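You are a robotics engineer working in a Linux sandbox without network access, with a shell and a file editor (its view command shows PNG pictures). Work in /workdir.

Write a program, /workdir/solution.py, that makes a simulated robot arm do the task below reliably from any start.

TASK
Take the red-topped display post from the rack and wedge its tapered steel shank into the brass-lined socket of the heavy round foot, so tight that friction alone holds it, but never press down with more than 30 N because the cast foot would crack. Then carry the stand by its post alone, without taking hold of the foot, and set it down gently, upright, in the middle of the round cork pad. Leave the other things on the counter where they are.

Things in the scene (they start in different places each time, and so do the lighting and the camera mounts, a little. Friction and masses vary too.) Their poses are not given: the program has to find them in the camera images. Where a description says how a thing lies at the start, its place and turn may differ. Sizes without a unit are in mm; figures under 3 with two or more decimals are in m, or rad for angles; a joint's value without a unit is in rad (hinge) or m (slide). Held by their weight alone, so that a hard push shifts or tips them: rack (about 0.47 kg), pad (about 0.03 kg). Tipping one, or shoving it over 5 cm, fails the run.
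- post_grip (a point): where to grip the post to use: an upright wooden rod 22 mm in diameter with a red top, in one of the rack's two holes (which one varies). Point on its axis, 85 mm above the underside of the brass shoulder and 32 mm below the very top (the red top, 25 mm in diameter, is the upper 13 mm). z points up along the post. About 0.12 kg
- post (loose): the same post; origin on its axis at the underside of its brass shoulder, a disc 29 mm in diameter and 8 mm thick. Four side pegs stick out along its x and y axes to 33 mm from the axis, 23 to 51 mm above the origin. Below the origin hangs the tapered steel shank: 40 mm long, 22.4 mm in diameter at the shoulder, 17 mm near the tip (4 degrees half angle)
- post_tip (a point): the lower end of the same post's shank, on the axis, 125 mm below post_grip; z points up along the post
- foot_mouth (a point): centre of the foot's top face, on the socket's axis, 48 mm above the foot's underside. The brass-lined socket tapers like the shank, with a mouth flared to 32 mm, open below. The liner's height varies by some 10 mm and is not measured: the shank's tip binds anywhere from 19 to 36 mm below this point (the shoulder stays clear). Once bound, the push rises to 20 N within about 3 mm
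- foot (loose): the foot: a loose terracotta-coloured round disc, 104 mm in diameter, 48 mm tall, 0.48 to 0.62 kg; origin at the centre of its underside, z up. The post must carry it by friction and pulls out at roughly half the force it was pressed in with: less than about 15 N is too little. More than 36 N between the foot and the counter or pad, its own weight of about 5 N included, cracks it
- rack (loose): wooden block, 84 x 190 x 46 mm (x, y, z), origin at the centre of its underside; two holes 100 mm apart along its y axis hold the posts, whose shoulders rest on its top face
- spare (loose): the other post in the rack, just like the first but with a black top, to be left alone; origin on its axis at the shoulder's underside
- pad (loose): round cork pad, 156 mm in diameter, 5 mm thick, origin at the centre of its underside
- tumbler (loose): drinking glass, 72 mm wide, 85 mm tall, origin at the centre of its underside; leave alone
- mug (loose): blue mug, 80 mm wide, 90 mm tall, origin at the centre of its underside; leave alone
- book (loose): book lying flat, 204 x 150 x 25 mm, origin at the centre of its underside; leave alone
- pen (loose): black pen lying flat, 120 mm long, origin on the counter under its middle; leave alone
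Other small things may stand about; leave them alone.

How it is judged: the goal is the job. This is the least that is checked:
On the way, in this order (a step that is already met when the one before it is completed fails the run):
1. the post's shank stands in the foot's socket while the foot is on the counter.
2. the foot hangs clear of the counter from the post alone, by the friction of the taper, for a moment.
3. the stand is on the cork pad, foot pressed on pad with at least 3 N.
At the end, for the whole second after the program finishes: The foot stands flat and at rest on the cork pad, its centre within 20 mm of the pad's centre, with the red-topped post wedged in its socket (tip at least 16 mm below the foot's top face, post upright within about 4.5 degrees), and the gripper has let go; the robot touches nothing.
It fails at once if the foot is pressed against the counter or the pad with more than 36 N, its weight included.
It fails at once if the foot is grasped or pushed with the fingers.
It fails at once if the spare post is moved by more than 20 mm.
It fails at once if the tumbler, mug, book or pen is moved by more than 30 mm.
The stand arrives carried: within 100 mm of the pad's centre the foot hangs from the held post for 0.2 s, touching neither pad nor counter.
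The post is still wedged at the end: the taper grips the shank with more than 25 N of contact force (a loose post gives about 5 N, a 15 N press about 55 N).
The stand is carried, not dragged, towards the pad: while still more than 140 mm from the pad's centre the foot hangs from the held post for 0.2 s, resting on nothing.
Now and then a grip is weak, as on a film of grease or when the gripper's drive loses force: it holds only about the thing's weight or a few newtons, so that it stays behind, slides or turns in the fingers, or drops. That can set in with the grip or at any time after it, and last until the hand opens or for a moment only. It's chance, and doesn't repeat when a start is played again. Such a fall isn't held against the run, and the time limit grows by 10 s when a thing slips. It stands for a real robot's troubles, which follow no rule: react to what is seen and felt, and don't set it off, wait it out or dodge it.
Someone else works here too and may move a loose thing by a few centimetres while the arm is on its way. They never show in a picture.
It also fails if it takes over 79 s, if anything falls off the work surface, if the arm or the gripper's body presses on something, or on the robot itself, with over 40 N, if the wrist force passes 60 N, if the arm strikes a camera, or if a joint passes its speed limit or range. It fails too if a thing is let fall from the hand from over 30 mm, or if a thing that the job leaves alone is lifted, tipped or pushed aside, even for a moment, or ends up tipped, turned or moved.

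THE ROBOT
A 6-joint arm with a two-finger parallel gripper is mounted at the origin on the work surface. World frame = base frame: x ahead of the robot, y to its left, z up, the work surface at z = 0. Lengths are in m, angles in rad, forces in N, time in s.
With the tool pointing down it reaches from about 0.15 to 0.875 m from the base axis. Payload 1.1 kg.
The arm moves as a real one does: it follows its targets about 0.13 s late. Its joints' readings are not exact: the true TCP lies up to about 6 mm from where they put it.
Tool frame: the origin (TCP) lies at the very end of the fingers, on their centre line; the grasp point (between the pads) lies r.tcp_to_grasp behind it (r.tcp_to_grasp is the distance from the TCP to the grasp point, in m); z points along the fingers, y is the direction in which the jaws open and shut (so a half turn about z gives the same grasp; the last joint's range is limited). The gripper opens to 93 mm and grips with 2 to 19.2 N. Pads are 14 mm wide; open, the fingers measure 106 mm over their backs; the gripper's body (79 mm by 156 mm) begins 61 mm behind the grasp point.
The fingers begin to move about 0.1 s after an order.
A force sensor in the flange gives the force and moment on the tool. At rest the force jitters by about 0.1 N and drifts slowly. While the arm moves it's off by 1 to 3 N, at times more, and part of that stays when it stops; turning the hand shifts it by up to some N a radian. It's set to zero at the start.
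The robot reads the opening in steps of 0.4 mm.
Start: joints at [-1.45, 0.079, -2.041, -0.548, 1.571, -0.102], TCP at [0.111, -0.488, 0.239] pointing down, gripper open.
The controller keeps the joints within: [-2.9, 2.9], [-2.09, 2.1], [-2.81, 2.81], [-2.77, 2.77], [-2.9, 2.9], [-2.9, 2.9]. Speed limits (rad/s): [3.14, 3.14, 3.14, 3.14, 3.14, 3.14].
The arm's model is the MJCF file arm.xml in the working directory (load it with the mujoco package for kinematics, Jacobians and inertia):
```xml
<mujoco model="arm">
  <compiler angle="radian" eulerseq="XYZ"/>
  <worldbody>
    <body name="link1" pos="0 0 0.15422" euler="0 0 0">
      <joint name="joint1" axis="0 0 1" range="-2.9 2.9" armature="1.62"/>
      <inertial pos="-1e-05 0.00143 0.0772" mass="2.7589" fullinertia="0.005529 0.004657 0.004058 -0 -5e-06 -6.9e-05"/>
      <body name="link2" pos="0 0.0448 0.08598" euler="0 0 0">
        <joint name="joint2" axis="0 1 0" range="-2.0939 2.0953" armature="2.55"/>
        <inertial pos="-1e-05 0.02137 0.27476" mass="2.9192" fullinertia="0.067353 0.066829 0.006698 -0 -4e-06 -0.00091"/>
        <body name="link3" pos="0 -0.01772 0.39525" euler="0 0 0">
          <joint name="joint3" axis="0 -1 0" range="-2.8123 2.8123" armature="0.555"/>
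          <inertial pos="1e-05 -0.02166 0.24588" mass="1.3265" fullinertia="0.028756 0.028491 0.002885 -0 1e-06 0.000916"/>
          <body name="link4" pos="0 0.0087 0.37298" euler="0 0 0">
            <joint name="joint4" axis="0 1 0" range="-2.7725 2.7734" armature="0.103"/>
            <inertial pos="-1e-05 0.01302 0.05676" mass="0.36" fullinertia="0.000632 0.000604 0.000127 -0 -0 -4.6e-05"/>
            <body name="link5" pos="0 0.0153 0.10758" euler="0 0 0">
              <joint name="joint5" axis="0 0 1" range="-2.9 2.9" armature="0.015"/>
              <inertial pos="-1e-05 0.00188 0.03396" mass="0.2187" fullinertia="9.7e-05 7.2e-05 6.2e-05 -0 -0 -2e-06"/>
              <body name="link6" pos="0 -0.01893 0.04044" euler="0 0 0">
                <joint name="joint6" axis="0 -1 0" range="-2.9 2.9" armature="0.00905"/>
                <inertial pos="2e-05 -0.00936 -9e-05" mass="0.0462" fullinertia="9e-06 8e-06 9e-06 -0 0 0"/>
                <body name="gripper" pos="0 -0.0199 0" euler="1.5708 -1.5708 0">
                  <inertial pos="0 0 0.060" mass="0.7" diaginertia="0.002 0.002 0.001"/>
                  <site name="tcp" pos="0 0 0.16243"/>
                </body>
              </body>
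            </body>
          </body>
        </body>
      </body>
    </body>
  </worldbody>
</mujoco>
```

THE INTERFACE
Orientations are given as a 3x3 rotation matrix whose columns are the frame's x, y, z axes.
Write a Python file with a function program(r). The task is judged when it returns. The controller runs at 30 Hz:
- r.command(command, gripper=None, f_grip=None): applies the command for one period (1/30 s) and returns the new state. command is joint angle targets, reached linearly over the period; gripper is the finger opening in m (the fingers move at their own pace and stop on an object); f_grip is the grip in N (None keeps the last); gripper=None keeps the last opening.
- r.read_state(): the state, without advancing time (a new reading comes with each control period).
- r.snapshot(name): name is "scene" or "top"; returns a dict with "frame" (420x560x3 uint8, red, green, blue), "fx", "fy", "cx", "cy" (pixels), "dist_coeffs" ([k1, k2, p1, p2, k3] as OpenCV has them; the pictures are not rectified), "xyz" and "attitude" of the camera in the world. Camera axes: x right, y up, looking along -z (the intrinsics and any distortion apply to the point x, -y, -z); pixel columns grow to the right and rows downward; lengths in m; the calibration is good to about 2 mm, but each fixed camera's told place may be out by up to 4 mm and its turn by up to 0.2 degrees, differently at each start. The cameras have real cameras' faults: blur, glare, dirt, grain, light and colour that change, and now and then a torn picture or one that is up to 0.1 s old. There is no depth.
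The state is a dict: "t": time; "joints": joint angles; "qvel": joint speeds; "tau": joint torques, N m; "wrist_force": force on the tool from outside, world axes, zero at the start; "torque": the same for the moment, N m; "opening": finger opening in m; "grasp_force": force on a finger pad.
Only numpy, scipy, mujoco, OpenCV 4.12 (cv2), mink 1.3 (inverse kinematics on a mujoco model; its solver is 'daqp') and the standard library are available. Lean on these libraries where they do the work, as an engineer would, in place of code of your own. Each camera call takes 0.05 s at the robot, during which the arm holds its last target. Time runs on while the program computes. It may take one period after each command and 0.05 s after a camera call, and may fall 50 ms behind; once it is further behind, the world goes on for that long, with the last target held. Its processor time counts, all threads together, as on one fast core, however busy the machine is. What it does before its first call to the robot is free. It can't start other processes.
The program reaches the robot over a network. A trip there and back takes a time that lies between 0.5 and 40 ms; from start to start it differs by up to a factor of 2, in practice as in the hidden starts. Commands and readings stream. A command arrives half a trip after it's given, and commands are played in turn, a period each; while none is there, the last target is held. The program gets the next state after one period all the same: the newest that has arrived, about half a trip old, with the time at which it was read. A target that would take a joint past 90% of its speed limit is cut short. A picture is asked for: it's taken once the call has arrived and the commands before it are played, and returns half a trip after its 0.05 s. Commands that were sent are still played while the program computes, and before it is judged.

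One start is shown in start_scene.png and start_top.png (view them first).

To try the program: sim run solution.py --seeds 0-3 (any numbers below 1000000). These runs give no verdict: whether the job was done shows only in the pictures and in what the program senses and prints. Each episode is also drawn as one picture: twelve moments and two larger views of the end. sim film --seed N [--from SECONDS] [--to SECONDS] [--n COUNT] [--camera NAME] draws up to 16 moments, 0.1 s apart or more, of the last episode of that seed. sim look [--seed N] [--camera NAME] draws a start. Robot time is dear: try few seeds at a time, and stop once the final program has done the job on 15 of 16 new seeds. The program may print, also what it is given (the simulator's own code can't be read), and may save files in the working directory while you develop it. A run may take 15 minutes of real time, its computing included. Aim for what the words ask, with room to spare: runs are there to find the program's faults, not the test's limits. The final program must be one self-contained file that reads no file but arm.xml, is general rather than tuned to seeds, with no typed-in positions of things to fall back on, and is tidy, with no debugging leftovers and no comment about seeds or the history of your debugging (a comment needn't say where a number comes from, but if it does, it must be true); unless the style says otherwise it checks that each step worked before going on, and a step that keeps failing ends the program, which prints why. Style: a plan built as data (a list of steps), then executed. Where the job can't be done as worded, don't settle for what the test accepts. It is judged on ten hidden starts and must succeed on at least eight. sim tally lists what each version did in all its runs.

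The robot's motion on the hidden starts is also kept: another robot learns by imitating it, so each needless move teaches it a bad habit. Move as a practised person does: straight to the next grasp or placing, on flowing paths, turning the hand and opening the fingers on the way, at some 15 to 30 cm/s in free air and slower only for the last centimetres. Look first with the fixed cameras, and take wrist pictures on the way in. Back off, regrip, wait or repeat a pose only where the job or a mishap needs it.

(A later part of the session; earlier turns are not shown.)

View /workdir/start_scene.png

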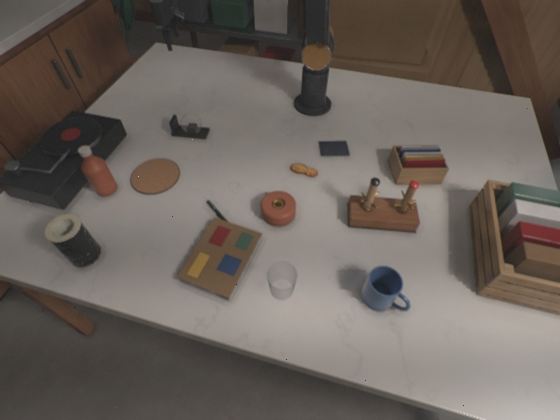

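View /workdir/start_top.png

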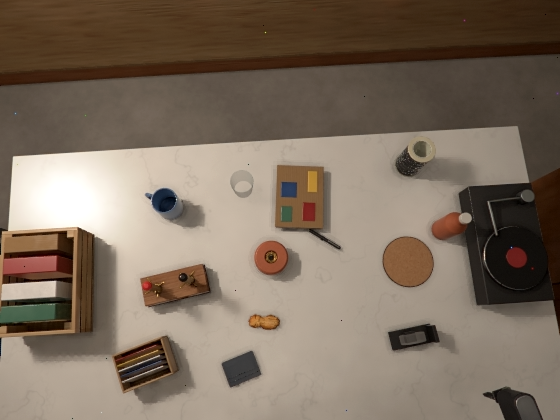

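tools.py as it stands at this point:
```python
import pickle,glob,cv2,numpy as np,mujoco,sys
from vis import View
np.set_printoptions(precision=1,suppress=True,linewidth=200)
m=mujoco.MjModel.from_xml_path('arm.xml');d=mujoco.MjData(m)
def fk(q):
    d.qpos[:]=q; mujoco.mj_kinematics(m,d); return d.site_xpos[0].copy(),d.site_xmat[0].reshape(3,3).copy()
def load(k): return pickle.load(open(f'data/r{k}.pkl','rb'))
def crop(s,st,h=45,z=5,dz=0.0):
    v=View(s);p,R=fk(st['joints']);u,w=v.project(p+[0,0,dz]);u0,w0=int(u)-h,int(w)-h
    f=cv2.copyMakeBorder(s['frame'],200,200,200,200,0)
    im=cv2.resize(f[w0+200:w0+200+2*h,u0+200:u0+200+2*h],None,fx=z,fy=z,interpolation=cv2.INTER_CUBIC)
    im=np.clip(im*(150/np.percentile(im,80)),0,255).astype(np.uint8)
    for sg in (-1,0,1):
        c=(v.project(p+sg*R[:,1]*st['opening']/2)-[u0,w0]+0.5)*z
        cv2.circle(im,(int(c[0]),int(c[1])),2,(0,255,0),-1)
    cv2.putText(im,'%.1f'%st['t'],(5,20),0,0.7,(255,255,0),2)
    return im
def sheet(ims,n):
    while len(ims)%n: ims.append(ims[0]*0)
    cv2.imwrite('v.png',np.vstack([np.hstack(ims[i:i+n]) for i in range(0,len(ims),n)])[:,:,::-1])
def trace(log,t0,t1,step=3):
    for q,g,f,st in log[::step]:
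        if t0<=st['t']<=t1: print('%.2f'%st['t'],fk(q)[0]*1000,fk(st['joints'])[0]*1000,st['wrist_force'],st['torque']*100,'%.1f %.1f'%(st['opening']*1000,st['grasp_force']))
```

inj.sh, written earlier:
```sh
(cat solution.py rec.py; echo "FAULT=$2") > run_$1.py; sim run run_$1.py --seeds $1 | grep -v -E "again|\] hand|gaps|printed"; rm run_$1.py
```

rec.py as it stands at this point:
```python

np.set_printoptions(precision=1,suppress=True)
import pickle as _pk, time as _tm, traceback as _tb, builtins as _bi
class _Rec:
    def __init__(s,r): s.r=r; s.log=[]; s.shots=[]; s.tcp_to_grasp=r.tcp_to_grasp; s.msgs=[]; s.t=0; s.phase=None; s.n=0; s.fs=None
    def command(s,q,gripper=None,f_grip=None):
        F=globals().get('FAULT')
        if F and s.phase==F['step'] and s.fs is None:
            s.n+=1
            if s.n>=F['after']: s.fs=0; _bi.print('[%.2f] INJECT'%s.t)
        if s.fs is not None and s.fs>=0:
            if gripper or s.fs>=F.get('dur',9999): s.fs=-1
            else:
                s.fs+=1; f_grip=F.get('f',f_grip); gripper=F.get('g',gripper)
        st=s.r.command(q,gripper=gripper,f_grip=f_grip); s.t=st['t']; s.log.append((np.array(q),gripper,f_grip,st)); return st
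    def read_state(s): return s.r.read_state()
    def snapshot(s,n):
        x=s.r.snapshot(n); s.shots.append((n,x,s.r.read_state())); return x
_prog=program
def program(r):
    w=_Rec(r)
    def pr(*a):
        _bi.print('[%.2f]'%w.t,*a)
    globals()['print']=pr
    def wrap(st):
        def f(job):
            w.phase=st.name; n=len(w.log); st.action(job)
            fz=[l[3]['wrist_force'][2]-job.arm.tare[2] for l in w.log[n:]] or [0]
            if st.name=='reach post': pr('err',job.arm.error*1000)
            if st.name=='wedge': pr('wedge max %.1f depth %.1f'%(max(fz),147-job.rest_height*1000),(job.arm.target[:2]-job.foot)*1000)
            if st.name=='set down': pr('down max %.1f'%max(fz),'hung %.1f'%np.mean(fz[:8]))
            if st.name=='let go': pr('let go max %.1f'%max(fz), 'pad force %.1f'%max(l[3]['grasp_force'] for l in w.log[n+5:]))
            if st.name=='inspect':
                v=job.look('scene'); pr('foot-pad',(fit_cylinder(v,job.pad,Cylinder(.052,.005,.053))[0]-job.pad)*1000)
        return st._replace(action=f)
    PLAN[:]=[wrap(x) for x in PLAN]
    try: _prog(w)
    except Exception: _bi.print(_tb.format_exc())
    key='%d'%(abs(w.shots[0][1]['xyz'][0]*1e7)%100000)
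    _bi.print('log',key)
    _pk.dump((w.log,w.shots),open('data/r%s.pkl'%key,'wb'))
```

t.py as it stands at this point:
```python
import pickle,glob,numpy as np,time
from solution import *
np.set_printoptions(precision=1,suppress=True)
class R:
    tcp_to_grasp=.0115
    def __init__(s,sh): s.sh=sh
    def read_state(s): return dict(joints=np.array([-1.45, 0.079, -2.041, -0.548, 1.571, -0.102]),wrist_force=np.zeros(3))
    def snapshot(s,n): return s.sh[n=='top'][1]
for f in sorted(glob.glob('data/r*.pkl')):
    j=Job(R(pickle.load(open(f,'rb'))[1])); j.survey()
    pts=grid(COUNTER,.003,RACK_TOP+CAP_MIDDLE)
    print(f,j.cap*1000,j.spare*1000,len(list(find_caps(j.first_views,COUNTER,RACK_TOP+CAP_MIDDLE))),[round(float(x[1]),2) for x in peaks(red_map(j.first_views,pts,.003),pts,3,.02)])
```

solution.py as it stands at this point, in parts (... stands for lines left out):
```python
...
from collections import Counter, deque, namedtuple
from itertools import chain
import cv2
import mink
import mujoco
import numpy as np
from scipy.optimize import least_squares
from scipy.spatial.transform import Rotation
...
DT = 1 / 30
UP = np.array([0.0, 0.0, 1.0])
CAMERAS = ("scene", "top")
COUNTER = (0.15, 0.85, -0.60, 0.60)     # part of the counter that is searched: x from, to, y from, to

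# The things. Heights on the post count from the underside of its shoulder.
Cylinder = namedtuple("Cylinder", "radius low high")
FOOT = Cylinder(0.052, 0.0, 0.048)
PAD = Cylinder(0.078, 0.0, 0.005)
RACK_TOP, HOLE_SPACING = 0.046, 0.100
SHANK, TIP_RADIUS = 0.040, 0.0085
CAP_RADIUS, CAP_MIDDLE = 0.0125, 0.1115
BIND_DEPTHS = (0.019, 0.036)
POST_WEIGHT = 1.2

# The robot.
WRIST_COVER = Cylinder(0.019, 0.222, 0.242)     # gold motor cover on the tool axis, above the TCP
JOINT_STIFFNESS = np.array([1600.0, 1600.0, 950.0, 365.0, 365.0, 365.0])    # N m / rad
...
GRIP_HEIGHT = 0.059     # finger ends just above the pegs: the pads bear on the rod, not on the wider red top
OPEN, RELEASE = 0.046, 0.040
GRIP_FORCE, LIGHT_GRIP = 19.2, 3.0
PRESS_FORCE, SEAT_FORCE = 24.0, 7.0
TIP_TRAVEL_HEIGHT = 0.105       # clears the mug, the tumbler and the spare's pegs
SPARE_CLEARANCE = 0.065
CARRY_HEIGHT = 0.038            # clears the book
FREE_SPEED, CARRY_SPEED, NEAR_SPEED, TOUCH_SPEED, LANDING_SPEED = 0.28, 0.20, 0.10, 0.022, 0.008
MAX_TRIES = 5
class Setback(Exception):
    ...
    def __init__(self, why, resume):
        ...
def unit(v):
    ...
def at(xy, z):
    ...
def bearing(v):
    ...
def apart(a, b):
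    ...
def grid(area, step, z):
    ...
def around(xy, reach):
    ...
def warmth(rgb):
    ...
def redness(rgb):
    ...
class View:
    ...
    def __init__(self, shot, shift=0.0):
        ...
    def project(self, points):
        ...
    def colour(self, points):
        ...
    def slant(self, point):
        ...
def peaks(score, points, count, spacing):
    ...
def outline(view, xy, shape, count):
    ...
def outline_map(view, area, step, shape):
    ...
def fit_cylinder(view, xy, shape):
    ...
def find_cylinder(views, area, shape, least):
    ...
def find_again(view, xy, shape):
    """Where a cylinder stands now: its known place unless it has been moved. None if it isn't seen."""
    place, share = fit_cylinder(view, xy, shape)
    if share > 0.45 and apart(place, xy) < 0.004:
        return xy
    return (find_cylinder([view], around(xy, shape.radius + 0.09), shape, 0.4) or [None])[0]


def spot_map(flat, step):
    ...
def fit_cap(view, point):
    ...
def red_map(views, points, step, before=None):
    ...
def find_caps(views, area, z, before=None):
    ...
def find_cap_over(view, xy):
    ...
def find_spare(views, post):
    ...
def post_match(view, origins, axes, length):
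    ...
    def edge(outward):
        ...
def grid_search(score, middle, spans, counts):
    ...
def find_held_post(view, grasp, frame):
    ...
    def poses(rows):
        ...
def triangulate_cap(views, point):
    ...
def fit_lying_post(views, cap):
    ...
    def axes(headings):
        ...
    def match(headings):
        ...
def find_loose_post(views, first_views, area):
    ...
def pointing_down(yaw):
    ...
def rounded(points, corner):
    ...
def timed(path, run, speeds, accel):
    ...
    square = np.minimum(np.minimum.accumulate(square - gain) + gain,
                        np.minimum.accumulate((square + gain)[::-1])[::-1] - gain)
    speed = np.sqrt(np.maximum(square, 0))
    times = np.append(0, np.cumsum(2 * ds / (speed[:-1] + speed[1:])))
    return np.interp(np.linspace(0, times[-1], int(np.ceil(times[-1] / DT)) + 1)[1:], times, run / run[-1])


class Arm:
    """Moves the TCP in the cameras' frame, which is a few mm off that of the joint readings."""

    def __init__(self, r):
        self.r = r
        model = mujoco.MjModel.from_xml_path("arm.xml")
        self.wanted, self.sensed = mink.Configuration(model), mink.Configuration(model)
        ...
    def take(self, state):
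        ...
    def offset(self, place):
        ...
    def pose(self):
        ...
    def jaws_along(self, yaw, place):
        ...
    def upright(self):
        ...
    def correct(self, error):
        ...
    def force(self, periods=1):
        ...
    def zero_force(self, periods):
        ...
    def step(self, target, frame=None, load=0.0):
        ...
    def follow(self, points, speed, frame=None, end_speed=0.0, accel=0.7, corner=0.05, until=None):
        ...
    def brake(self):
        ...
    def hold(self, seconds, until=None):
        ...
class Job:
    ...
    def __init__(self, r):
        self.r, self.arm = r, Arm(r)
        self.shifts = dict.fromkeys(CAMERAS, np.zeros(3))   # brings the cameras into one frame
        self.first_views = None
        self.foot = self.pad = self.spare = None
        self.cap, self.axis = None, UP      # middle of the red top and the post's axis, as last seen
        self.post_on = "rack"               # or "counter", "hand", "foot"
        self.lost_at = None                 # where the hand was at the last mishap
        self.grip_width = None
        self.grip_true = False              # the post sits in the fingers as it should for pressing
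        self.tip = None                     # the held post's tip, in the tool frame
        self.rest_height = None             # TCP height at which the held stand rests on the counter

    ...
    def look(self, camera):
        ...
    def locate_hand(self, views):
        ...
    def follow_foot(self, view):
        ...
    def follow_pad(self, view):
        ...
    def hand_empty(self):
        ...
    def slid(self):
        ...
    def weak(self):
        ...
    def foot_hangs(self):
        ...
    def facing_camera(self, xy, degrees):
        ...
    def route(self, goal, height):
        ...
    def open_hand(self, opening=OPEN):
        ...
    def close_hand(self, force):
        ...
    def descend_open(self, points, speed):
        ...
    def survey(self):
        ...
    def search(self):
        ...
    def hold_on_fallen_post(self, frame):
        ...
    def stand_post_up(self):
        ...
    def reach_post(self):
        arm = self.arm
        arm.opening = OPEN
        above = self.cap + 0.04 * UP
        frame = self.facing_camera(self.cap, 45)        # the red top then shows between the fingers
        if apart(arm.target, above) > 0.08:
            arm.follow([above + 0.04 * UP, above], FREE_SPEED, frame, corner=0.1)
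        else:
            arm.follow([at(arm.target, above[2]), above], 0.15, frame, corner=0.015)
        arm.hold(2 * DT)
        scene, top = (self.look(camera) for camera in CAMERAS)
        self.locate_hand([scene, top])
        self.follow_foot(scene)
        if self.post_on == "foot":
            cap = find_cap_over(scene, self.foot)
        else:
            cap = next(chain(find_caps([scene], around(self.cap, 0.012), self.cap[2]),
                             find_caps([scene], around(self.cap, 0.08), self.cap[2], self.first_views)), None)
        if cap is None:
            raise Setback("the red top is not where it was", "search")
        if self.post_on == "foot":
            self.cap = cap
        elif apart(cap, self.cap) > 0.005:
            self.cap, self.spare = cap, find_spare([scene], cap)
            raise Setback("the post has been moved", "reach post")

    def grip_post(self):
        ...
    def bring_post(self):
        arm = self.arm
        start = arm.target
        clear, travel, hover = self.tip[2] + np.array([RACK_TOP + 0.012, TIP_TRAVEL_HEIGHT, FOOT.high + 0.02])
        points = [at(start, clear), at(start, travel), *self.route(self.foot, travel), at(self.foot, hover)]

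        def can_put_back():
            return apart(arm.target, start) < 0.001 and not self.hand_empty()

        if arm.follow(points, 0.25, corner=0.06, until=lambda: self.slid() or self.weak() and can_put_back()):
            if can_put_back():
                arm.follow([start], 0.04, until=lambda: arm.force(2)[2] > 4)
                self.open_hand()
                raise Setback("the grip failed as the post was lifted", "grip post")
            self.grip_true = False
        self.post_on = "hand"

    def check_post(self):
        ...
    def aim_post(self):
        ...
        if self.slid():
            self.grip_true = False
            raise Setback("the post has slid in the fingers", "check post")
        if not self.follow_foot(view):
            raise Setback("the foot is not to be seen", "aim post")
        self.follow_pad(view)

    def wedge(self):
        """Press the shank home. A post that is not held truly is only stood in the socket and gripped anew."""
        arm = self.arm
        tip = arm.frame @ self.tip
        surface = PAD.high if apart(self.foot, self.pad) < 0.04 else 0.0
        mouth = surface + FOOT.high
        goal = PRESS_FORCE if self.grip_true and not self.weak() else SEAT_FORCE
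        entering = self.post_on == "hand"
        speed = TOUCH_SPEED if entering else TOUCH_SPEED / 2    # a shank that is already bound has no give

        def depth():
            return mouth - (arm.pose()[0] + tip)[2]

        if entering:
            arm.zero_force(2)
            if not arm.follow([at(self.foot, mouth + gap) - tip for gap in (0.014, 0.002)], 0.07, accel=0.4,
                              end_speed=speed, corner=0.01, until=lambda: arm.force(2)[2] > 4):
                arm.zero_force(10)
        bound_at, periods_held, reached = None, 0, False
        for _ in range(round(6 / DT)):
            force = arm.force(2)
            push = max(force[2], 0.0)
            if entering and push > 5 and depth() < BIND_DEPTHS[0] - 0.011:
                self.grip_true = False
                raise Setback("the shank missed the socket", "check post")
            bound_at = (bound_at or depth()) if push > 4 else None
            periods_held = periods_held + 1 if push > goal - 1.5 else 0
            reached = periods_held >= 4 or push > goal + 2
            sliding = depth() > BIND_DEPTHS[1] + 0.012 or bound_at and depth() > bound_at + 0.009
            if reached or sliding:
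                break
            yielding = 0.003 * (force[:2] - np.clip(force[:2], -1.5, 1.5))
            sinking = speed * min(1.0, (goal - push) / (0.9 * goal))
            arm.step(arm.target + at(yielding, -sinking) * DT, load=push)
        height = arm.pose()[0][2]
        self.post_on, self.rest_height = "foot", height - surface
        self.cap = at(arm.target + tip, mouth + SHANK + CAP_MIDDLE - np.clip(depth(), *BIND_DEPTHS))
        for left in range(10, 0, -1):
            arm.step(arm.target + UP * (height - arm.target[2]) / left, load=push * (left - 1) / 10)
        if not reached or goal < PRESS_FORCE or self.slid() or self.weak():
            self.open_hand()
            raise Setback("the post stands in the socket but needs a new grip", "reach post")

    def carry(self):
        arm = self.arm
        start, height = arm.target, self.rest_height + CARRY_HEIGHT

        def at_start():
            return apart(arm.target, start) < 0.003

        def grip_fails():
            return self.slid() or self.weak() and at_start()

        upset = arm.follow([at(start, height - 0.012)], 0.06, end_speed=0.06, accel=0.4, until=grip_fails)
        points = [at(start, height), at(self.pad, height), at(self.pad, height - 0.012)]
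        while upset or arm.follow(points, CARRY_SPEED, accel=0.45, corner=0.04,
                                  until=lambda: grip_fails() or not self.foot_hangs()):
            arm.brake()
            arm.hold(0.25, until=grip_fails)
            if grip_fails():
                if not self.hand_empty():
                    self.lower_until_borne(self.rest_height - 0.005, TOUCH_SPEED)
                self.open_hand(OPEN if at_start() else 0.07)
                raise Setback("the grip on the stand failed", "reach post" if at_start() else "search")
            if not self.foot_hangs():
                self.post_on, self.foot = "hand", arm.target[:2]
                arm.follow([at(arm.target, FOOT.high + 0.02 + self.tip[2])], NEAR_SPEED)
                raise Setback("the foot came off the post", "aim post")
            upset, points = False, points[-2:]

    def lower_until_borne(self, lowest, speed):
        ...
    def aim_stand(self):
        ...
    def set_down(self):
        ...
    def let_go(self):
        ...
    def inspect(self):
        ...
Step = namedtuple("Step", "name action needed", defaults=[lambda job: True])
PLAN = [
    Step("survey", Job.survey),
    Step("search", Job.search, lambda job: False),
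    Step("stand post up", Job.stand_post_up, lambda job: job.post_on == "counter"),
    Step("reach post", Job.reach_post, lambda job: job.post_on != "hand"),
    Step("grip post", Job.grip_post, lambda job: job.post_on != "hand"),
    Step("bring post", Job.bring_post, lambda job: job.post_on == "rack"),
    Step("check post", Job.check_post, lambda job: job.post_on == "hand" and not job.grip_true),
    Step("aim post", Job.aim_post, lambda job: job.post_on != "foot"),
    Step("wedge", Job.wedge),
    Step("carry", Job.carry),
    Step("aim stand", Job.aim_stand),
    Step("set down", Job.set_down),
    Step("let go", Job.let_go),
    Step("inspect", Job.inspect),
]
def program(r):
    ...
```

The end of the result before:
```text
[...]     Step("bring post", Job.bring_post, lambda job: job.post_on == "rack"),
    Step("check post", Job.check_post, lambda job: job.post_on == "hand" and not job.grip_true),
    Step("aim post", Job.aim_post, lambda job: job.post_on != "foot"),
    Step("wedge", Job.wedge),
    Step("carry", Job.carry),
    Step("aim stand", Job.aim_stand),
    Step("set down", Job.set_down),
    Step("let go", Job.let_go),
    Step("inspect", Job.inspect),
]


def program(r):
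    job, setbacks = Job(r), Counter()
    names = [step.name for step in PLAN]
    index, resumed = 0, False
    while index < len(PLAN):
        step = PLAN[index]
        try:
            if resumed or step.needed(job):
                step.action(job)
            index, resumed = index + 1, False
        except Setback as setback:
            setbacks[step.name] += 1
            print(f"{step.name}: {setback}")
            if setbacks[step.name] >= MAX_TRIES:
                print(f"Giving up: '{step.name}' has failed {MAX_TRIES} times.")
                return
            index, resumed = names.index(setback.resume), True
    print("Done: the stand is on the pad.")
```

```bash
cd /workdir; python - <<'E'
s=open('solution.py').read()
def rep(a,b):
    global s
    assert a in s,a
    s=s.replace(a,b)
rep("if share > 0.45 and apart(place, xy) < 0.004:","if share > 0.35 and apart(place, xy) < 0.004:")
rep("shape.radius + 0.09), shape, 0.4)","shape.radius + 0.09), shape, 0.55)")
rep("self.lost_at = None                 #","self.lost_at = self.arm.target      #")
rep("self.foot = self.pad = self.spare = None","self.foot = self.pad = self.spare = self.empty_hole = None")
rep("        start = arm.target\n        clear,","        start = self.empty_hole = arm.target\n        clear,")
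rep('''        start, height = arm.target, self.rest_height + CARRY_HEIGHT
''','''        start = arm.target
        way = np.linspace(start[:2], self.pad, 30)
        by_rack = any(apart(point, hole) < FOOT.radius + RACK_REACH for point in way for hole in (self.empty_hole, self.spare))
        height = self.rest_height + (RACK_TOP + 0.014 if by_rack else CARRY_HEIGHT)
''')
rep("RACK_TOP, HOLE_SPACING = 0.046, 0.100\n","RACK_TOP, HOLE_SPACING = 0.046, 0.100\nRACK_REACH = 0.066      # the rack lies within this distance of its two holes\n")
open('solution.py','w').write(s)
r=open('rec.py').read()
r=r.replace("            if st.name=='reach post'","""            if st.name=='survey' and globals().get('FAULT',{}).get('fake'):
                job.cap=job.cap+[.02,-.02,0]; job.pad=job.pad+[-.025,.025]; job.follow_pad0=job.follow_pad
                for v in job.first_views: v.rgb[:]=1
            if st.name=='aim post' and globals().get('FAULT',{}).get('fake'): job.pad=job.pad+[.025,.025]
            if st.name=='reach post'""")
open('rec.py','w').write(r)
E
sh inj.sh 13 "dict(step='wedge',after=45,f=2.0,fake=1)"; sh inj.sh 14 "dict(step='set down',after=3,g=0.027)"
```

```text
seed 13: ran (29.05 s, 0.27 s of it while the program computed)
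  peaks (forces smoothed over 0.04 s; joint_speed as a share of its limit): {'wrist_N': 20.73, 'joint_speed': 0.33}; upsets: ['foot was moved 32 mm at 7.5 s']
    [4.28] reach post: the post has been moved
    [4.89] err [ 1.1  8.6 -2. ]
    [9.89] wedge: the shank missed the socket
    [12.28] INJECT
    [16.42] wedge: the post stands in the socket but needs a new grip
    [17.45] err [ 3.1  6.8 -2.2]
    [21.78] wedge max 22.9 depth 33.7 [-0.1  0.9]
    [26.37] down max -0.6 hung -4.7
    [27.50] let go max 3.4 pad force 0.0
    [27.57] foot-pad [-1.1  3.4]
    [27.57] Done: the stand is on the pad.
    log 62
seed 13 drawn, picture: /workdir/pics/film_29_13.png
1 run
seed 14: ran (29.47 s, 0.5 s of it while the program computed)
  peaks (forces smoothed over 0.04 s; joint_speed as a share of its limit): {'wrist_N': 23.24, 'joint_speed': 0.32}
    [4.02] err [-2.1  5.2  0.6]
    [11.62] wedge max 23.9 depth 37.0 [-1.9 -0.1]
    [14.49] INJECT
    [14.96] set down: the stand slipped as it came down, which may have loosened the post
    [19.59] err [ 3.7  6.2 -0.7]
    [24.51] wedge max 23.6 depth 43.4 [ 0.7 -1. ]
    [26.77] down max 0.8 hung -5.9
    [27.91] let go max 3.4 pad force 0.0
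    [27.98] foot-pad [2.2 0.5]
    [27.98] Done: the stand is on the pad.
    log 15099
seed 14 drawn, picture: /workdir/pics/film_30_14.png
1 run
```

```bash
cd /workdir; python -c "
from tools import *
log,sh=load(62);trace(log,6.9,10.2,3)
ims=[crop(s,st,dz=-0.06) for n,s,st in sh[4:12] if n=='scene'];sheet(ims,3)"
```

View /workdir/v.png

```text
6.99 [471.9 363.9 199.9] [468.8 376.4 187. ] [ 1.  -1.1 -1.1] [ 4.5  0.6 -1.4] 21.8 18.7
7.09 [476.5 344.9 204.6] [470.6 369.3 195.8] [-0.  -0.2 -2.2] [ 5.8  0.8 -0.8] 21.8 18.7
7.19 [482.4 321.  206. ] [474.9 354.3 202.5] [-0.4  1.2  0.5] [ 7.1  0.9 -0.6] 21.8 18.7
7.29 [488.2 296.9 206. ] [480.1 332.5 205.5] [-0.3  0.4 -0.9] [ 2.  -1.2 -2.5] 21.8 18.7
7.39 [494.1 272.9 206. ] [485.8 308.5 206.1] [ 0.5 -1.1 -0.4] [-1.4 -1.4 -0.9] 21.8 18.7
7.49 [500.  248.9 206. ] [491.7 284.4 206.2] [ 0.4 -0.6  0. ] [ 0.9 -0.3 -0.6] 21.8 18.7
7.59 [505.8 224.9 206. ] [497.5 260.4 206.2] [-0.3 -1.3 -0.6] [-1.  -1.  -0.5] 21.8 18.7
7.69 [511.7 200.9 206. ] [503.4 236.3 206.2] [ 0.4  0.4 -1.3] [ 0.3 -0.3 -0.9] 21.8 18.7
7.79 [517.6 176.9 206. ] [509.2 212.3 206.2] [0.1 1.1 0.5] [ 0.5 -0.6 -0.2] 21.8 18.7
7.89 [523.4 153.  205.4] [515.  188.3 206.2] [ 0.9  0.6 -1. ] [ 0.4 -0.4 -1.3] 21.8 18.7
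7.99 [528.3 132.7 201.4] [520.9 164.4 206. ] [ 0.9 -1.4 -0.7] [-1.3 -1.5 -0.3] 21.8 18.7
8.09 [531.8 118.5 193.7] [526.4 142.3 204.6] [-0.2 -1.  -0.5] [-1.6 -0.4 -0.6] 21.8 18.7
8.19 [533.7 110.8 182.5] [530.8 125.1 199.9] [ 0.9  0.  -0.5] [-3.9 -1.6 -1.5] 21.8 18.7
8.29 [534.2 108.9 172.5] [533.3 114.3 189.9] [ 0.5 -0.2 -1.1] [-3.1 -1.2 -2.4] 21.8 18.7
8.39 [534.2 108.8 169. ] [533.7 109.8 177.7] [ 0.4  0.1 -1.4] [-2.6  0.1 -2.2] 21.8 18.7
8.62 [533.4 107.8 168.7] [534.1 109.1 169.1] [ 0.6 -0.7 -0.5] [ 1.6 -1.2 -0.6] 21.8 18.7
8.72 [531.3 104.7 168. ] [533.9 108.7 168.8] [ 0.8 -0.9 -0. ] [ 1.8 -0.5 -1.1] 21.8 18.7
8.82 [527.6  99.3 166.8] [532.2 106.5 167.3] [ 0.4  0.2 -1. ] [ 3.3 -0.7 -1.5] 21.8 18.7
8.93 [523.9  93.9 165.6] [529.1 102.  166.4] [ 0.1  0.2 -1.7] [-0.1 -2.3 -3.1] 21.8 18.7
9.03 [520.2  88.5 164.1] [525.6  96.5 165.7] [ 1.4  0.9 -1.2] [ 0.7 -0.5 -3.7] 21.8 18.7
9.12 [517.3  84.3 160.6] [522.   91.  164.7] [ 0.7 -1.4 -0.2] [ 0.  -0.  -2.1] 21.8 18.7
9.22 [516.1  82.5 155. ] [518.9  86.2 162.5] [ 0.8 -0.1 -0.8] [-2.  -0.4 -1.9] 21.8 18.7
9.32 [516.   82.4 151. ] [517.1  83.4 159. ] [-0.  -1.1 -1.5] [-1.2 -0.3 -0.7] 21.8 18.7
9.43 [516.   82.4 148.8] [516.3  82.5 154. ] [ 0.2  0.  -0.5] [ 0.2 -0.1 -1.4] 21.8 18.7
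9.53 [515.9  82.4 146.6] [516.   82.4 150.4] [ 0.9 -1.1 -0.3] [ 2.3  0.5 -0.4] 21.8 18.7
9.62 [515.9  82.4 144.4] [516.   82.4 148. ] [ 0.8 -0.1 -0.2] [ 2.  -0.2 -1.7] 21.8 18.7
9.72 [515.8  82.4 142.2] [516.   82.4 145.7] [ 1.1 -0.4 -0. ] [ 1.3 -1.2 -3. ] 21.8 18.7
9.82 [515.7  82.4 140. ] [515.9  82.4 143.4] [ 0.4 -0.2 -0.2] [ 1.4  0.1 -0.2] 21.8 18.7
9.93 [516.   82.4 139.4] [517.1  82.5 142.7] [-0.6 -0.9  7.9] [ 1.  42.6 -1.5] 21.8 18.3
10.03 [516.   82.4 144.4] [517.9  82.6 142.4] [-0.3 -0.8  8. ] [ 1.2 19.2  0.9] 21.8 18.1
10.12 [516.   82.4 156.6] [517.1  82.5 142.7] [ 2.  -0.7  2.1] [ -5.6 -38.   -0.8] 21.8 18.6
```

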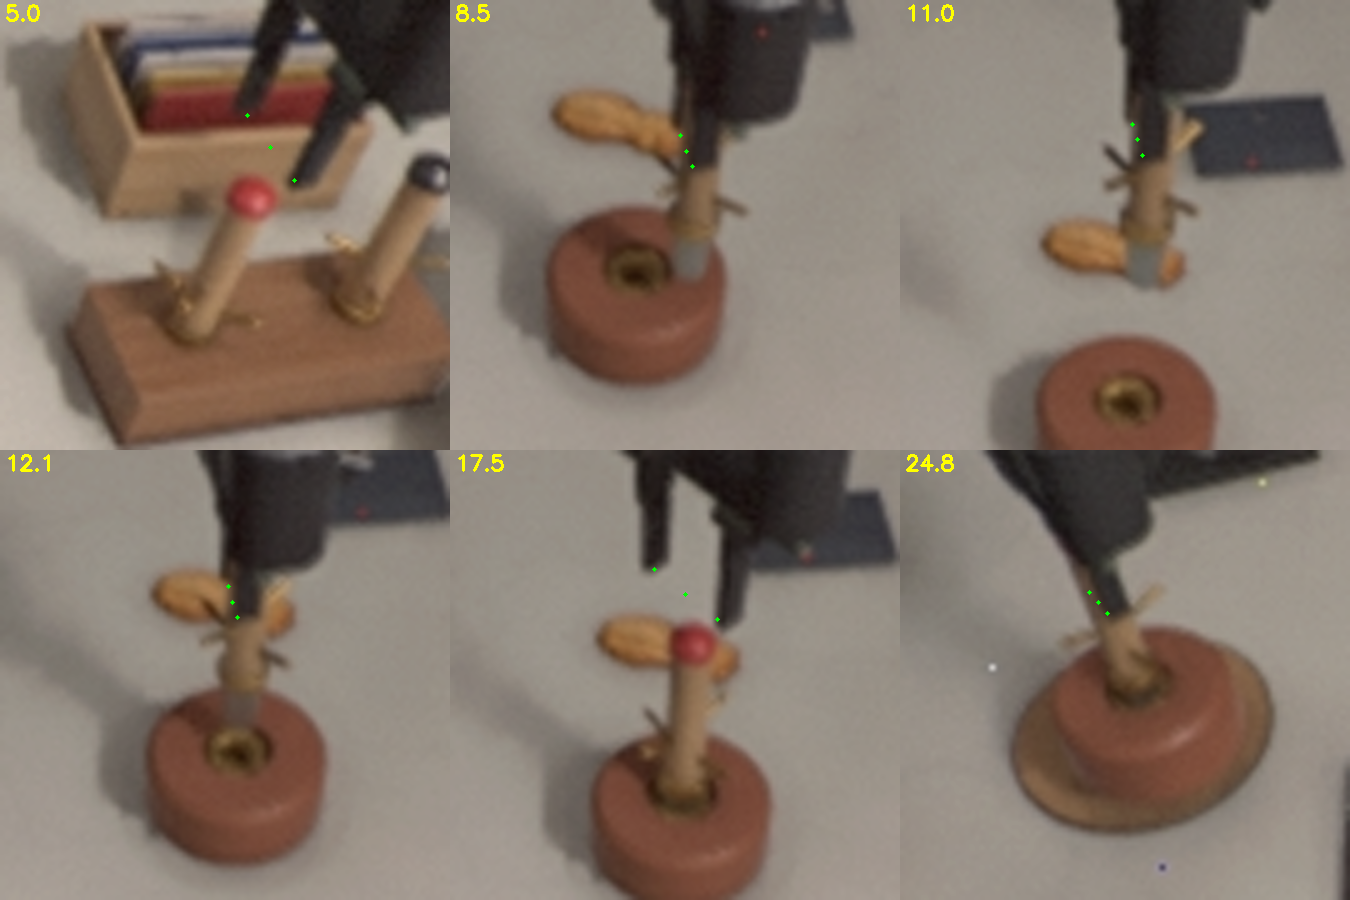

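```bash
cd /workdir; python -c "
from tools import *
log,sh=load(62);trace(log,9.78,10.0,1);print();trace(log,12.1,14.6,5);print();trace(log,19,22,15);print();trace(log,5.8,6.9,3)
for k in (15099,90129,81606):
  log,sh=load(k);print(k)
  t=sh[4][2]['t'];trace(log,t+0.7,t+2.6,5)
"
```

```text
9.79 [515.8  82.4 140.7] [516.   82.4 144.2] [ 0.7 -0.3  0.3] [ 2.1  0.7 -1.1] 21.8 18.7
9.82 [515.7  82.4 140. ] [515.9  82.4 143.4] [ 0.4 -0.2 -0.2] [ 1.4  0.1 -0.2] 21.8 18.7
9.86 [515.7  82.4 139.2] [516.2  82.5 143. ] [-0.3 -0.5  4.8] [-2.8 27.3 -0.7] 21.8 18.4
9.89 [515.   82.3 138.5] [516.7  82.5 142.9] [-0.2 -0.6  6.1] [ 1.8 34.1 -1.4] 21.8 18.3
9.93 [516.   82.4 139.4] [517.1  82.5 142.7] [-0.6 -0.9  7.9] [ 1.  42.6 -1.5] 21.8 18.3
9.96 [516.   82.4 140.3] [517.5  82.5 142.6] [-1.3 -0.9  9.6] [-0.5 50.6  1.5] 21.8 18.2
9.99 [516.   82.4 141.9] [517.7  82.5 142.4] [-0.9 -0.8  9. ] [ 1.8 32.4  1.6] 21.8 18.1

12.22 [517.5  78.8 165. ] [517.6  78.8 166.5] [ 0.2  0.1 -0.5] [ 0.8 -0.4 -0.9] 21.8 18.7
12.38 [517.5  78.8 156.8] [517.9  78.8 165. ] [ 0.3 -0.1 -0.3] [ 0.8 -0.4 -1.1] 23.0 2.1
12.55 [517.5  78.8 148.4] [517.6  78.8 155.7] [ 0.4 -0.1 -0.3] [ 1.2  0.3 -1.4] 23.0 2.1
12.72 [517.5  78.8 144.7] [517.3  78.8 147.8] [ 0.5  0.2 -1.1] [ 1.3  0.3 -2.1] 23.0 2.1
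12.88 [517.4  78.8 141.1] [517.6  78.8 144.4] [ 1.  -0.2 -0.2] [ 3.4  0.2 -1.6] 23.0 2.1
13.05 [517.4  78.8 137.4] [517.5  78.8 140.8] [ 0.5 -0.6 -0.1] [ 2.6 -0.2 -1.6] 23.0 2.1
13.22 [517.5  78.8 133.7] [517.5  78.8 137.1] [ 0.  -0.7 -0.5] [ 0.7  1.  -0.6] 23.0 2.1
13.38 [517.5  78.8 130.1] [517.5  78.8 133.3] [ 0.7 -0.3 -0.7] [ 1.4 -1.1 -1.7] 23.0 2.1
13.55 [517.5  78.8 126.4] [517.5  78.8 129.7] [ 0.5 -0.7 -0.5] [ 2.8 -0.9 -0.3] 23.0 2.1
13.72 [517.5  78.8 122.7] [517.6  78.8 126. ] [ 0.6 -0.2 -0.2] [ 1.5 -1.9 -1.4] 23.0 2.1
13.88 [517.4  78.8 119.1] [517.7  78.8 122.6] [ 0.4 -0.1  0.5] [ 1.5 -2.2 -1.5] 23.0 2.0
14.05 [516.8  78.8 115.8] [518.   78.9 119.4] [ 0.2 -0.1  3.2] [ 3.1  1.5 -0.5] 23.0 1.7
14.22 [516.4  78.8 113.7] [517.7  78.9 116.8] [ 1.5 -0.1  3.2] [ 10.7 -22.4  -1.6] 22.2 1.9
14.38 [516.3  78.8 111.8] [517.2  78.9 114.4] [2.4 0.6 3.9] [  9.7 -22.4  -3.7] 22.2 2.0
14.55 [516.4  78.8 110.1] [516.8  78.8 112.2] [3.  0.5 3.3] [ 10.4 -29.5  -5. ] 22.2 2.0

19.22 [513.7  84.  113.2] [516.8  84.1 117.2] [ 0.8 -3.3  7.5] [-21.9  12.    3.7] 21.8 18.3
19.72 [511.7  83.9 110.3] [516.8  84.2 116.3] [ 0.8 -2.6 13.6] [-21.9   3.7   2.5] 21.8 18.1
20.22 [510.4  83.8 108.6] [516.8  84.1 115.8] [ 0.7 -2.9 17.8] [-23.3   7.5   4.7] 21.8 18.1
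20.72 [509.6  83.8 107.7] [516.8  84.1 115.6] [ 0.8 -3.2 19.6] [-25.8  10.7   4.1] 21.8 18.1
21.22 [509.3  83.8 107.1] [516.8  84.1 115.5] [ 0.6 -3.1 20.6] [-26.1  11.    5.3] 21.8 18.1
21.72 [515.   84.1 113.8] [516.8  84.1 115.5] [-0.3 -3.3 17.9] [-30.6  33.7   5. ] 21.8 18.1

5.89 [468.4 378.1 107.8] [467.8 378.4 118.9] [-1.3 -0.4  1.6] [2.7 0.1 1.3] 45.9 0.0
5.99 [468.4 378.1 107. ] [467.5 378.2 110. ] [ 0.8 -0.   1.4] [2.4 1.1 0.4] 45.9 0.0
6.09 [468.4 378.1 107. ] [467.9 378.3 107.3] [ 0.5 -0.2  0.3] [ 1.9  0.4 -1.1] 42.8 0.0
6.19 [468.4 378.1 107. ] [468.2 378.3 107.3] [ 0.6  0.1 -0.6] [-0.2  0.4 -0.5] 21.8 18.9
6.29 [468.4 378.1 107.8] [468.2 378.2 107.2] [-0.1  0.2  0.2] [2.5 8.7 0.7] 21.8 18.6
6.39 [468.4 378.1 113.1] [468.3 378.1 107.2] [-0.1  0.1  0.5] [ 3.3  9.9 -0.6] 21.8 18.6
6.49 [468.4 378.1 125.8] [467.2 377.3 108. ] [ 1.4 -0.6 -1.7] [-0.2 -0.  -2. ] 21.8 18.7
6.59 [468.4 378.1 145.3] [466.9 377.  116.8] [ 1.3  0.2 -2.5] [-2.  -1.9 -1.6] 21.8 18.7
6.69 [468.4 378.1 167.3] [467.5 377.4 133.8] [-0.6 -0.2 -2.2] [-0.4 -1.4 -0.5] 21.8 18.7
6.79 [468.4 378.1 182.6] [468.  377.7 155.2] [ 2.  -1.  -1.2] [-0.6 -1.2  1.5] 21.8 18.7
6.89 [469.2 374.7 192.4] [468.5 378.1 174.4] [-1.   0.  -1.5] [-0.4 -2.6 -0.3] 21.8 18.7
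15099
8.16 [604.8  63.  139.6] [605.   63.  143.2] [ 0.8  0.9 -0.6] [ 1.2 -1.8  0.6] 21.4 19.3
8.32 [604.8  63.  136. ] [604.9  63.  139.5] [-0.3  0.6 -0.4] [ 1.5 -1.2  2. ] 21.4 19.3
8.49 [604.8  63.  132.3] [604.8  63.  135.7] [ 0.2  0.5 -0.4] [ 1.3 -0.5  1.2] 21.4 19.3
8.66 [604.9  63.  128.6] [604.7  62.9 132. ] [-0.3 -0.5 -0.6] [-12.6   8.9   0.3] 21.4 19.3
8.82 [604.7  63.  125. ] [604.6  62.6 128.2] [-0.7 -0.8 -0.4] [-19.9  18.6   0.4] 21.4 19.4
8.99 [604.8  63.  121.3] [604.5  62.6 124.6] [-0.4 -1.  -0.8] [-30.1  26.9   0.6] 21.8 19.4
9.16 [604.8  63.  117.6] [604.7  62.7 121. ] [-0.4 -0.9 -0.6] [-27.3  26.4  -1.1] 21.8 19.4
9.32 [604.6  63.  114. ] [604.7  62.8 117.4] [-1.3 -0.8 -0.4] [-26.4  25.2   0.8] 21.8 19.4
9.49 [604.3  62.9 110.3] [604.9  62.8 114.1] [-1.5 -0.9  1.5] [-29.6  40.7   0.8] 21.8 19.4
9.66 [602.8  62.9 106.8] [605.2  62.8 111.4] [-3.  -1.3  7. ] [-37.4  79.1   0.3] 21.8 19.3
9.82 [599.3  62.8 104.6] [605.3  62.8 110.6] [-3.2 -1.  12.3] [-32.6  73.5  -0.6] 21.8 19.3
90129
7.85 [450.2 108.4 144.9] [450.2 108.5 149.2] [ 0.3  1.8 -2.4] [-1.  -0.1 -0.8] 21.4 19.3
8.02 [450.2 108.4 141.2] [450.3 108.4 144.9] [-0.1  1.4 -1.9] [-1.1 -2.4  0.2] 21.4 19.3
8.18 [450.2 108.4 137.5] [450.2 108.4 141.1] [-0.5  1.7 -1.2] [-0.  -1.1  1.3] 21.4 19.3
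8.35 [450.2 108.4 133.9] [450.2 108.4 137.4] [-0.8  1.6 -1.5] [-0.5 -0.9  1. ] 21.4 19.3
8.52 [450.2 108.4 130.2] [450.1 108.5 133.7] [-1.   2.3 -0.5] [17.   6.3  0.1] 21.4 19.3
8.68 [450.1 108.4 126.5] [450.  108.6 130. ] [-0.5  3.2 -1. ] [28.4  9.1  0.1] 21.4 19.3
8.85 [449.9 108.4 122.9] [450.  108.6 126.4] [-0.3  3.2 -0.9] [34.2  9.8 -0.5] 21.4 19.3
9.02 [450.2 108.5 119.2] [450.  108.6 122.7] [-0.9  3.4 -0.8] [35.8 13.7 -0.7] 21.4 19.2
9.18 [449.4 108.4 115.5] [450.2 108.6 119.2] [-1.7  3.5  2.3] [39.1 38.1  0.9] 21.4 19.2
9.35 [447.6 108.2 112.4] [450.6 108.5 116.8] [-4.2  3.5  9.3] [28.3 88.1  0.5] 21.8 19.2
9.52 [443.3 107.9 110.6] [450.6 108.5 116. ] [-4.2  3.  16.8] [29.8 91.9  1.1] 21.8 19.1
81606
7.65 [481.5 -58.1 140.9] [481.5 -58.1 144.4] [-2.7  0.4 -0.7] [ 0.2 11.  -2.3] 21.8 18.9
7.82 [481.5 -58.1 137.2] [481.5 -58.1 140.8] [-2.8  0.4 -0.8] [ 2.5  8.7 -3.9] 21.8 18.9
7.98 [481.3 -58.1 133.6] [481.8 -58.2 137.4] [-4.8  0.4  4.5] [ 7.2 48.1 -3.4] 21.8 18.8
8.15 [476.6 -57.2 131. ] [483.4 -58.5 137. ] [-7.5  0.9 15.1] [ 20.2 108.5  -3.7] 21.8 18.8
8.32 [476.7 -57.4 129.5] [478.7 -57.4 133.2] [-3.2  0.5 -0.7] [-1.3 -6.6 -4.1] 21.8 19.0
8.48 [479.8 -58.1 125.9] [477.5 -57.3 129. ] [-4.7  0.7  0.5] [11.4 55.4 -2.3] 21.8 19.0
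8.65 [479.7 -58.1 122.2] [479.  -57.8 124.8] [-4.1  1.1 -0.1] [11.5 40.  -4.7] 21.8 19.0
8.82 [479.6 -58.1 118.5] [479.5 -58.  121.7] [-4.6  0.5 -0. ] [10.4 40.5 -3.6] 21.8 19.0
8.98 [479.7 -58.1 114.9] [479.6 -58.  118.3] [-4.1  1.4  0.3] [13.3 42.1 -4.6] 21.8 19.0
9.15 [479.3 -58.  111.2] [480.  -58.1 115.1] [-5.1  0.7  2.4] [12.7 53.  -2.4] 21.8 19.0
9.32 [477.7 -57.7 107.8] [480.4 -58.2 112.4] [-6.   0.4  9.5] [14.6 91.   0.2] 21.8 18.9
9.48 [474.1 -57.  105.7] [480.9 -58.4 111.7] [-6.2  0.6 16.4] [15.8 97.1  0.8] 21.8 18.8
```

```bash
cd /workdir; python - <<'E'
s=open('solution.py').read()
def rep(a,b):
    global s
    assert a in s,a
    s=s.replace(a,b)
rep('''        bound_at, periods_held, reached = None, 0, False
        for _ in range(round(6 / DT)):
            force = arm.force(2)
            push = max(force[2], 0.0)
            if entering and push > 5 and depth() < BIND_DEPTHS[0] - 0.011:
                self.grip_true = False
                raise Setback("the shank missed the socket", "check post")
''','''        bound_at, periods_held, reached = None, 0, False
        wiggle = spiral(pitch=0.003, radius=0.007, step=0.011 * DT)
        for _ in range(round(7 / DT)):
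            if entering and arm.force(2)[2] > 3.5 and depth() < BIND_DEPTHS[0] - 0.005:
                self.work_tip_in(wiggle)
            force = arm.force(2)
            push = max(force[2], 0.0)
''')
rep('''    def wedge(self):''','''    def work_tip_in(self, wiggle):
        """The tip has caught on the socket's rim: lean on it lightly and circle outwards until it drops in."""
        arm = self.arm
        arm.step(at(arm.target, arm.pose()[0][2] - 0.001))
        for move in wiggle:
            push = arm.force(2)[2]
            if push < 1.3:
                return
            arm.step(arm.target + at(move, 0.0006 * (push - 4) * DT), load=min(push, 4))
        self.grip_true = False
        raise Setback("the shank missed the socket", "check post")

    def wedge(self):''')
rep('''class Arm:''','''def spiral(pitch, radius, step):
    """Equal small moves along a spiral that widens from the start to `radius`."""
    r = np.sqrt(np.arange(0, np.pi * radius ** 2 / pitch, step) * pitch / np.pi)
    angle = 2 * np.pi * r / pitch
    return iter(np.diff(r[:, None] * np.column_stack([np.cos(angle), np.sin(angle)]), axis=0))


class Arm:''')
rep('''            self.cap = cap
        elif''','''            self.cap = cap + 0.002 * UP     # its height is less sure here: err away from the pegs
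        elif''')
open('solution.py','w').write(s)
r=open('rec.py').read()
r=r.replace("            if st.name=='reach post'","""            if st.name=='aim post' and globals().get('FAULT',{}).get('bias'): job.foot=job.foot+FAULT.pop('bias')
            if st.name=='reach post'""")
open('rec.py','w').write(r)
E
sh inj.sh 15 "dict(step='x',bias=[0,.0045])"; sh inj.sh 16 "dict(step='x',bias=[.006,-.002])"; python -c "
from tools import *
import os
for f in sorted(glob.glob('data/r*.pkl'),key=os.path.getmtime)[-2:]:
  log,sh=pickle.load(open(f,'rb'));print(f)
  t=sh[4][2]['t'];trace(log,t+0.7,t+5,4)
"
```

```text
seed 15: ran (21.2 s, 0.2 s of it while the program computed)
  peaks (forces smoothed over 0.04 s; joint_speed as a share of its limit): {'wrist_N': 22.99, 'joint_speed': 0.3}
    [4.25] err [-1.6  2.   0. ]
    [15.19] wedge max 23.9 depth 35.6 [-3.  -3.1]
    [18.57] down max -0.5 hung -5.2
    [19.67] let go max 1.9 pad force 0.0
    [19.73] foot-pad [1. 2.]
    [19.73] Done: the stand is on the pad.
    log 88628
seed 15 drawn, picture: /workdir/pics/film_31_15.png
1 run
seed 16: ran (20.22 s, 0.35 s of it while the program computed)
  peaks (forces smoothed over 0.04 s; joint_speed as a share of its limit): {'wrist_N': 22.2, 'joint_speed': 0.25}; upsets: ['foot was moved 20 mm at 2.4 s']
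    [3.95] err [-6.4 -1.1  0.6]
    [13.24] wedge max 23.5 depth 36.2 [-7.1  2.4]
    [17.44] down max -0.5 hung -5.9
    [18.57] let go max 2.7 pad force 0.0
    [18.64] foot-pad [ 1.7 -1.5]
    [18.64] Done: the stand is on the pad.
    log 23680
seed 16 drawn, picture: /workdir/pics/film_32_16.png
1 run
data/r88628.pkl
9.29 [593.2 -92.3 143.1] [593.2 -92.4 146.2] [-0.9  0.1  0.1] [-1.5 -5.7 -0.4] 21.8 19.3
9.43 [593.2 -92.3 140.2] [593.3 -92.4 143.4] [-1.3  0.7 -0.2] [-2.6 -6.4 -1. ] 21.8 19.3
9.56 [593.2 -92.3 137.2] [593.2 -92.4 140.4] [-0.9  0.  -0.4] [-1.4 -4.8  0.4] 21.8 19.3
9.69 [592.7 -92.2 134.3] [593.9 -92.5 138.4] [-2.5  0.6  5. ] [ 6.3 24.7 -0.4] 21.8 19.1
9.82 [591.4 -91.2 137.6] [594.6 -92.7 138.3] [-2.2 -0.   9.5] [-1.5 24.5 -1.1] 21.8 19.1
9.96 [590.4 -92.2 137.9] [593.3 -92.  138.4] [ 0.2 -0.1  4.4] [-11.6 -28.3  -0.6] 21.8 19.2
10.09 [590.8 -93.6 138. ] [591.9 -91.8 138.4] [ 0.2 -0.2  5.3] [-30.  -35.8   0.5] 21.8 19.2
10.22 [592.2 -94.3 138.1] [591.5 -92.6 138.3] [0.2 0.9 6.9] [  2.1 -34.    1.2] 21.8 19.2
10.36 [593.6 -94.  138.2] [591.5 -93.1 138.4] [-1.   1.1  3.7] [12.8 -6.5  0. ] 21.8 19.2
10.49 [594.6 -93.  138.3] [592.8 -93.5 138.3] [-1.8  1.3  4.9] [ 8.1 19.6  1.3] 21.8 19.2
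10.62 [595.  -91.5 138.3] [594.1 -93.7 138.3] [-1.9  0.1  4.5] [ 1.9 21.6 -0. ] 21.8 19.2
10.76 [594.6 -90.1 138.4] [594.7 -92.7 138.4] [-1.  -0.7  4. ] [-20.3   1.6  -0.3] 21.8 19.2
10.89 [593.7 -89.  138.4] [594.8 -91.5 138.4] [-1.8 -1.9  4.6] [-55.7  13.9  -1.2] 21.8 19.2
11.03 [592.4 -88.4 138.5] [594.6 -90.5 138.4] [-1.3 -1.9  5.2] [-58.6 -11.2  -3.2] 21.8 19.1
11.16 [590.9 -88.3 138.6] [593.2 -89.1 138.4] [ 0.1 -1.5  5.1] [-43.9 -33.8  -2.2] 21.8 19.2
11.29 [589.5 -88.8 138.7] [591.4 -88.3 138.5] [ 0.4 -1.9  4.4] [-39.7 -38.8  -2.3] 21.8 19.2
11.43 [588.4 -89.7 138.7] [589.8 -88.  138.4] [ 1.  -1.6  3.6] [-39.4 -32.6  -0.8] 21.8 19.2
11.56 [587.7 -91.  138.7] [588.6 -88.5 138.4] [ 0.5 -0.5  3.8] [-21.  -29.2  -0.6] 21.8 19.2
11.69 [587.4 -92.4 138.7] [587.7 -89.6 138.3] [0.1 0.6 4.1] [ 13.1 -17.3   0.1] 21.8 19.2
11.82 [587.6 -93.9 138.8] [587.3 -91.2 138.3] [-0.2  1.1  3.9] [20.6 -2.9  0.6] 21.8 19.2
11.96 [588.5 -95.2 138.7] [586.9 -93.1 138.3] [-1.   1.   3.1] [15.5 -5.4  0.2] 21.8 19.2
12.09 [590.1 -96.4 138.6] [587.2 -94.8 138.3] [-1.5  0.7  0.6] [ 4.4  0.8 -1.3] 21.8 19.2
12.22 [590.4 -96.5 135.7] [588.7 -96.1 137.6] [-0.8 -0.   0.5] [ -0.9 -11.6  -0.4] 21.8 19.3
12.36 [590.4 -96.5 132.8] [589.8 -96.4 135.3] [-0.8  1.5  0.2] [ 17.3 -17.8   0.1] 21.8 19.3
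12.49 [590.3 -96.5 129.8] [590.9 -96.5 133.3] [-1.1  1.7  1.1] [35.  -0.7 -0.4] 21.8 19.2
12.62 [590.4 -96.5 126.9] [590.7 -96.5 130.2] [-0.9  1.1  0.1] [ 29.  -12.5  -1. ] 21.8 19.3
12.76 [590.5 -96.6 124. ] [590.6 -96.5 127.2] [-0.1  1.6 -0.4] [ 28.5 -10.    0.2] 21.8 19.3
12.89 [590.6 -96.6 121. ] [590.6 -96.5 124.1] [-0.6  1.  -0.3] [ 28.1 -11.5  -0.8] 21.8 19.3
13.03 [590.6 -96.6 118.1] [590.6 -96.6 121.2] [-0.7  1.7  0.7] [25.9 -8.7  0.4] 21.8 19.3
13.16 [590.3 -96.5 115.2] [590.6 -96.6 118.4] [-0.6  1.7  0.9] [ 27.9 -12.   -1.1] 21.8 19.3
13.29 [590.  -96.4 112.2] [590.7 -96.6 115.8] [-0.7  1.3  1.5] [35.3  0.1 -1.9] 21.8 19.2
13.43 [589.3 -96.2 109.4] [590.9 -96.6 113.6] [-2.7  2.2  6.8] [41.9 42.  -0.9] 21.8 19.1
13.56 [587.  -95.4 107.3] [591.2 -96.8 112.7] [-3.5  2.3 11.7] [40.3 58.  -0.2] 21.8 19.0
data/r23680.pkl
8.47 [485.7 -28.7 140.3] [486.  -28.7 144.1] [ 0.8  0.9 -1.4] [ 3.7 -3.7 -2.1] 21.8 19.8
8.61 [485.7 -28.7 137.4] [485.9 -28.6 141.1] [ 1.4  0.9 -0.2] [ 2.  -5.5 -1.7] 21.8 19.8
8.74 [485.8 -28.7 134.4] [485.8 -28.6 138. ] [1.8 0.3 0.2] [ 4.1  9.4 -1.1] 21.8 19.8
8.88 [484.8 -27.9 136. ] [486.8 -28.8 136.6] [-2.5  0.7 12.2] [  7.4 125.   -0.3] 21.8 19.4
9.01 [483.3 -28.  136.7] [486.4 -28.7 136.6] [-0.1  1.   7.7] [10.  43.3 -0.6] 21.4 19.4
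9.14 [483.4 -29.5 136.9] [484.8 -28.5 136.7] [2.4 0.3 1.9] [ -2.1 -26.3  -0.4] 21.8 19.5
9.28 [484.4 -30.6 136.8] [483.8 -29.  136.7] [2.2 0.8 1.8] [ 16.6 -18.   -1. ] 21.8 19.5
9.41 [485.5 -30.7 136.8] [483.8 -29.9 136.7] [1.8 1.6 2.3] [22.  -8.1 -2.2] 21.8 19.5
9.54 [487.3 -30.1 136.7] [484.6 -30.5 136.7] [1.  0.8 1.2] [ 6.5  7.7 -1.1] 21.8 19.5
9.68 [487.5 -28.7 136.6] [486.3 -30.7 136.7] [-1.5  1.3  4.5] [31.  70.  -1.4] 21.4 19.4
9.81 [487.5 -27.2 136.8] [487.1 -29.9 136.7] [-1.6 -0.1  4.7] [-0.7 74.6 -1. ] 21.4 19.4
9.94 [486.8 -25.9 136.9] [487.2 -28.6 136.7] [-1.  -0.7  4.6] [-24.4  62.2  -0.8] 21.4 19.4
10.07 [485.7 -25.  137. ] [487.3 -27.  136.7] [-0.5 -0.4  2.9] [-21.1  48.9  -0.4] 21.4 19.4
10.21 [484.4 -24.7 137. ] [486.6 -25.4 136.7] [ 1.9 -0.4  0.8] [-14.2 -13.6  -0.1] 21.8 19.4
10.34 [483.5 -25.  136.8] [485.1 -24.6 136.7] [2.4 0.1 0.8] [ -1.1 -21.4  -0.9] 21.8 19.5
10.47 [482.4 -25.8 136.6] [483.8 -24.4 136.6] [2.7 0.9 0.6] [  2.1 -21.6  -1.2] 21.8 19.5
10.61 [482.  -26.3 135.1] [481.9 -24.5 135.9] [ 1.8  0.2 -0.9] [ 1.7 -6.8 -0.1] 21.8 19.5
10.74 [482.2 -26.4 132.1] [481.8 -25.6 135.8] [ 1.9  0.5 -0.6] [ 1.4 -8.3 -0.6] 21.8 19.5
10.88 [481.7 -26.3 129.2] [481.8 -26.  133.2] [-0.1  0.8  0.3] [ 6.6 29.7 -1.3] 21.4 19.5
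11.01 [481.3 -26.2 126.3] [481.4 -26.1 129.7] [ 0.2  0.7 -0.9] [ 4.6 28.1 -2.1] 21.4 19.5
11.14 [481.8 -26.3 123.3] [481.3 -26.2 126.7] [-0.2  0.7 -0.6] [ 5.8 34.1 -0. ] 21.4 19.5
11.28 [481.4 -26.3 120.4] [481.5 -26.3 123.7] [ 0.   0.5 -0.2] [ 7.8 37.2 -1.1] 21.4 19.5
11.41 [481.7 -26.4 117.5] [481.4 -26.3 120.8] [ 0.2  1.1 -0.6] [11.  40.4 -0.7] 21.4 19.5
11.54 [481.4 -26.3 114.5] [481.6 -26.3 118. ] [0.4 1.  0.2] [11.5 38.  -1. ] 21.4 19.5
11.68 [481.1 -26.3 111.6] [481.6 -26.3 115.2] [-0.7  0.4  0.8] [12.1 45.4  0.1] 21.4 19.4
11.81 [480.  -26.2 108.7] [481.6 -26.4 112.8] [-0.9  0.8  4.5] [15.1 72.2  0.7] 21.4 19.4
11.94 [477.2 -25.8 106.5] [481.9 -26.4 111.3] [-3.   1.8 11.6] [ 20.1 110.6  -1.2] 21.4 19.3
12.07 [474.3 -25.6 105.1] [481.6 -26.4 110.9] [-1.9  1.8 15.9] [23.4 70.4  0.3] 21.4 19.3
12.21 [472.9 -25.3 104.3] [481.1 -26.3 110.6] [ 1.4  1.9 17.9] [24.1 -4.9 -1.1] 21.8 19.3
12.34 [473.  -25.3 103.5] [480.7 -26.2 110.6] [ 3.2  1.4 17.4] [ 20.9 -50.8  -2.4] 21.8 19.3
12.47 [473.  -25.3 102.8] [480.7 -26.2 110.6] [ 3.   1.3 17.3] [ 20.1 -42.1  -0.5] 21.8 19.3
12.61 [472.7 -25.2 102. ] [480.8 -26.3 110.5] [ 1.6  1.6 18.6] [ 20.6 -13.8  -1.5] 21.4 19.3
```

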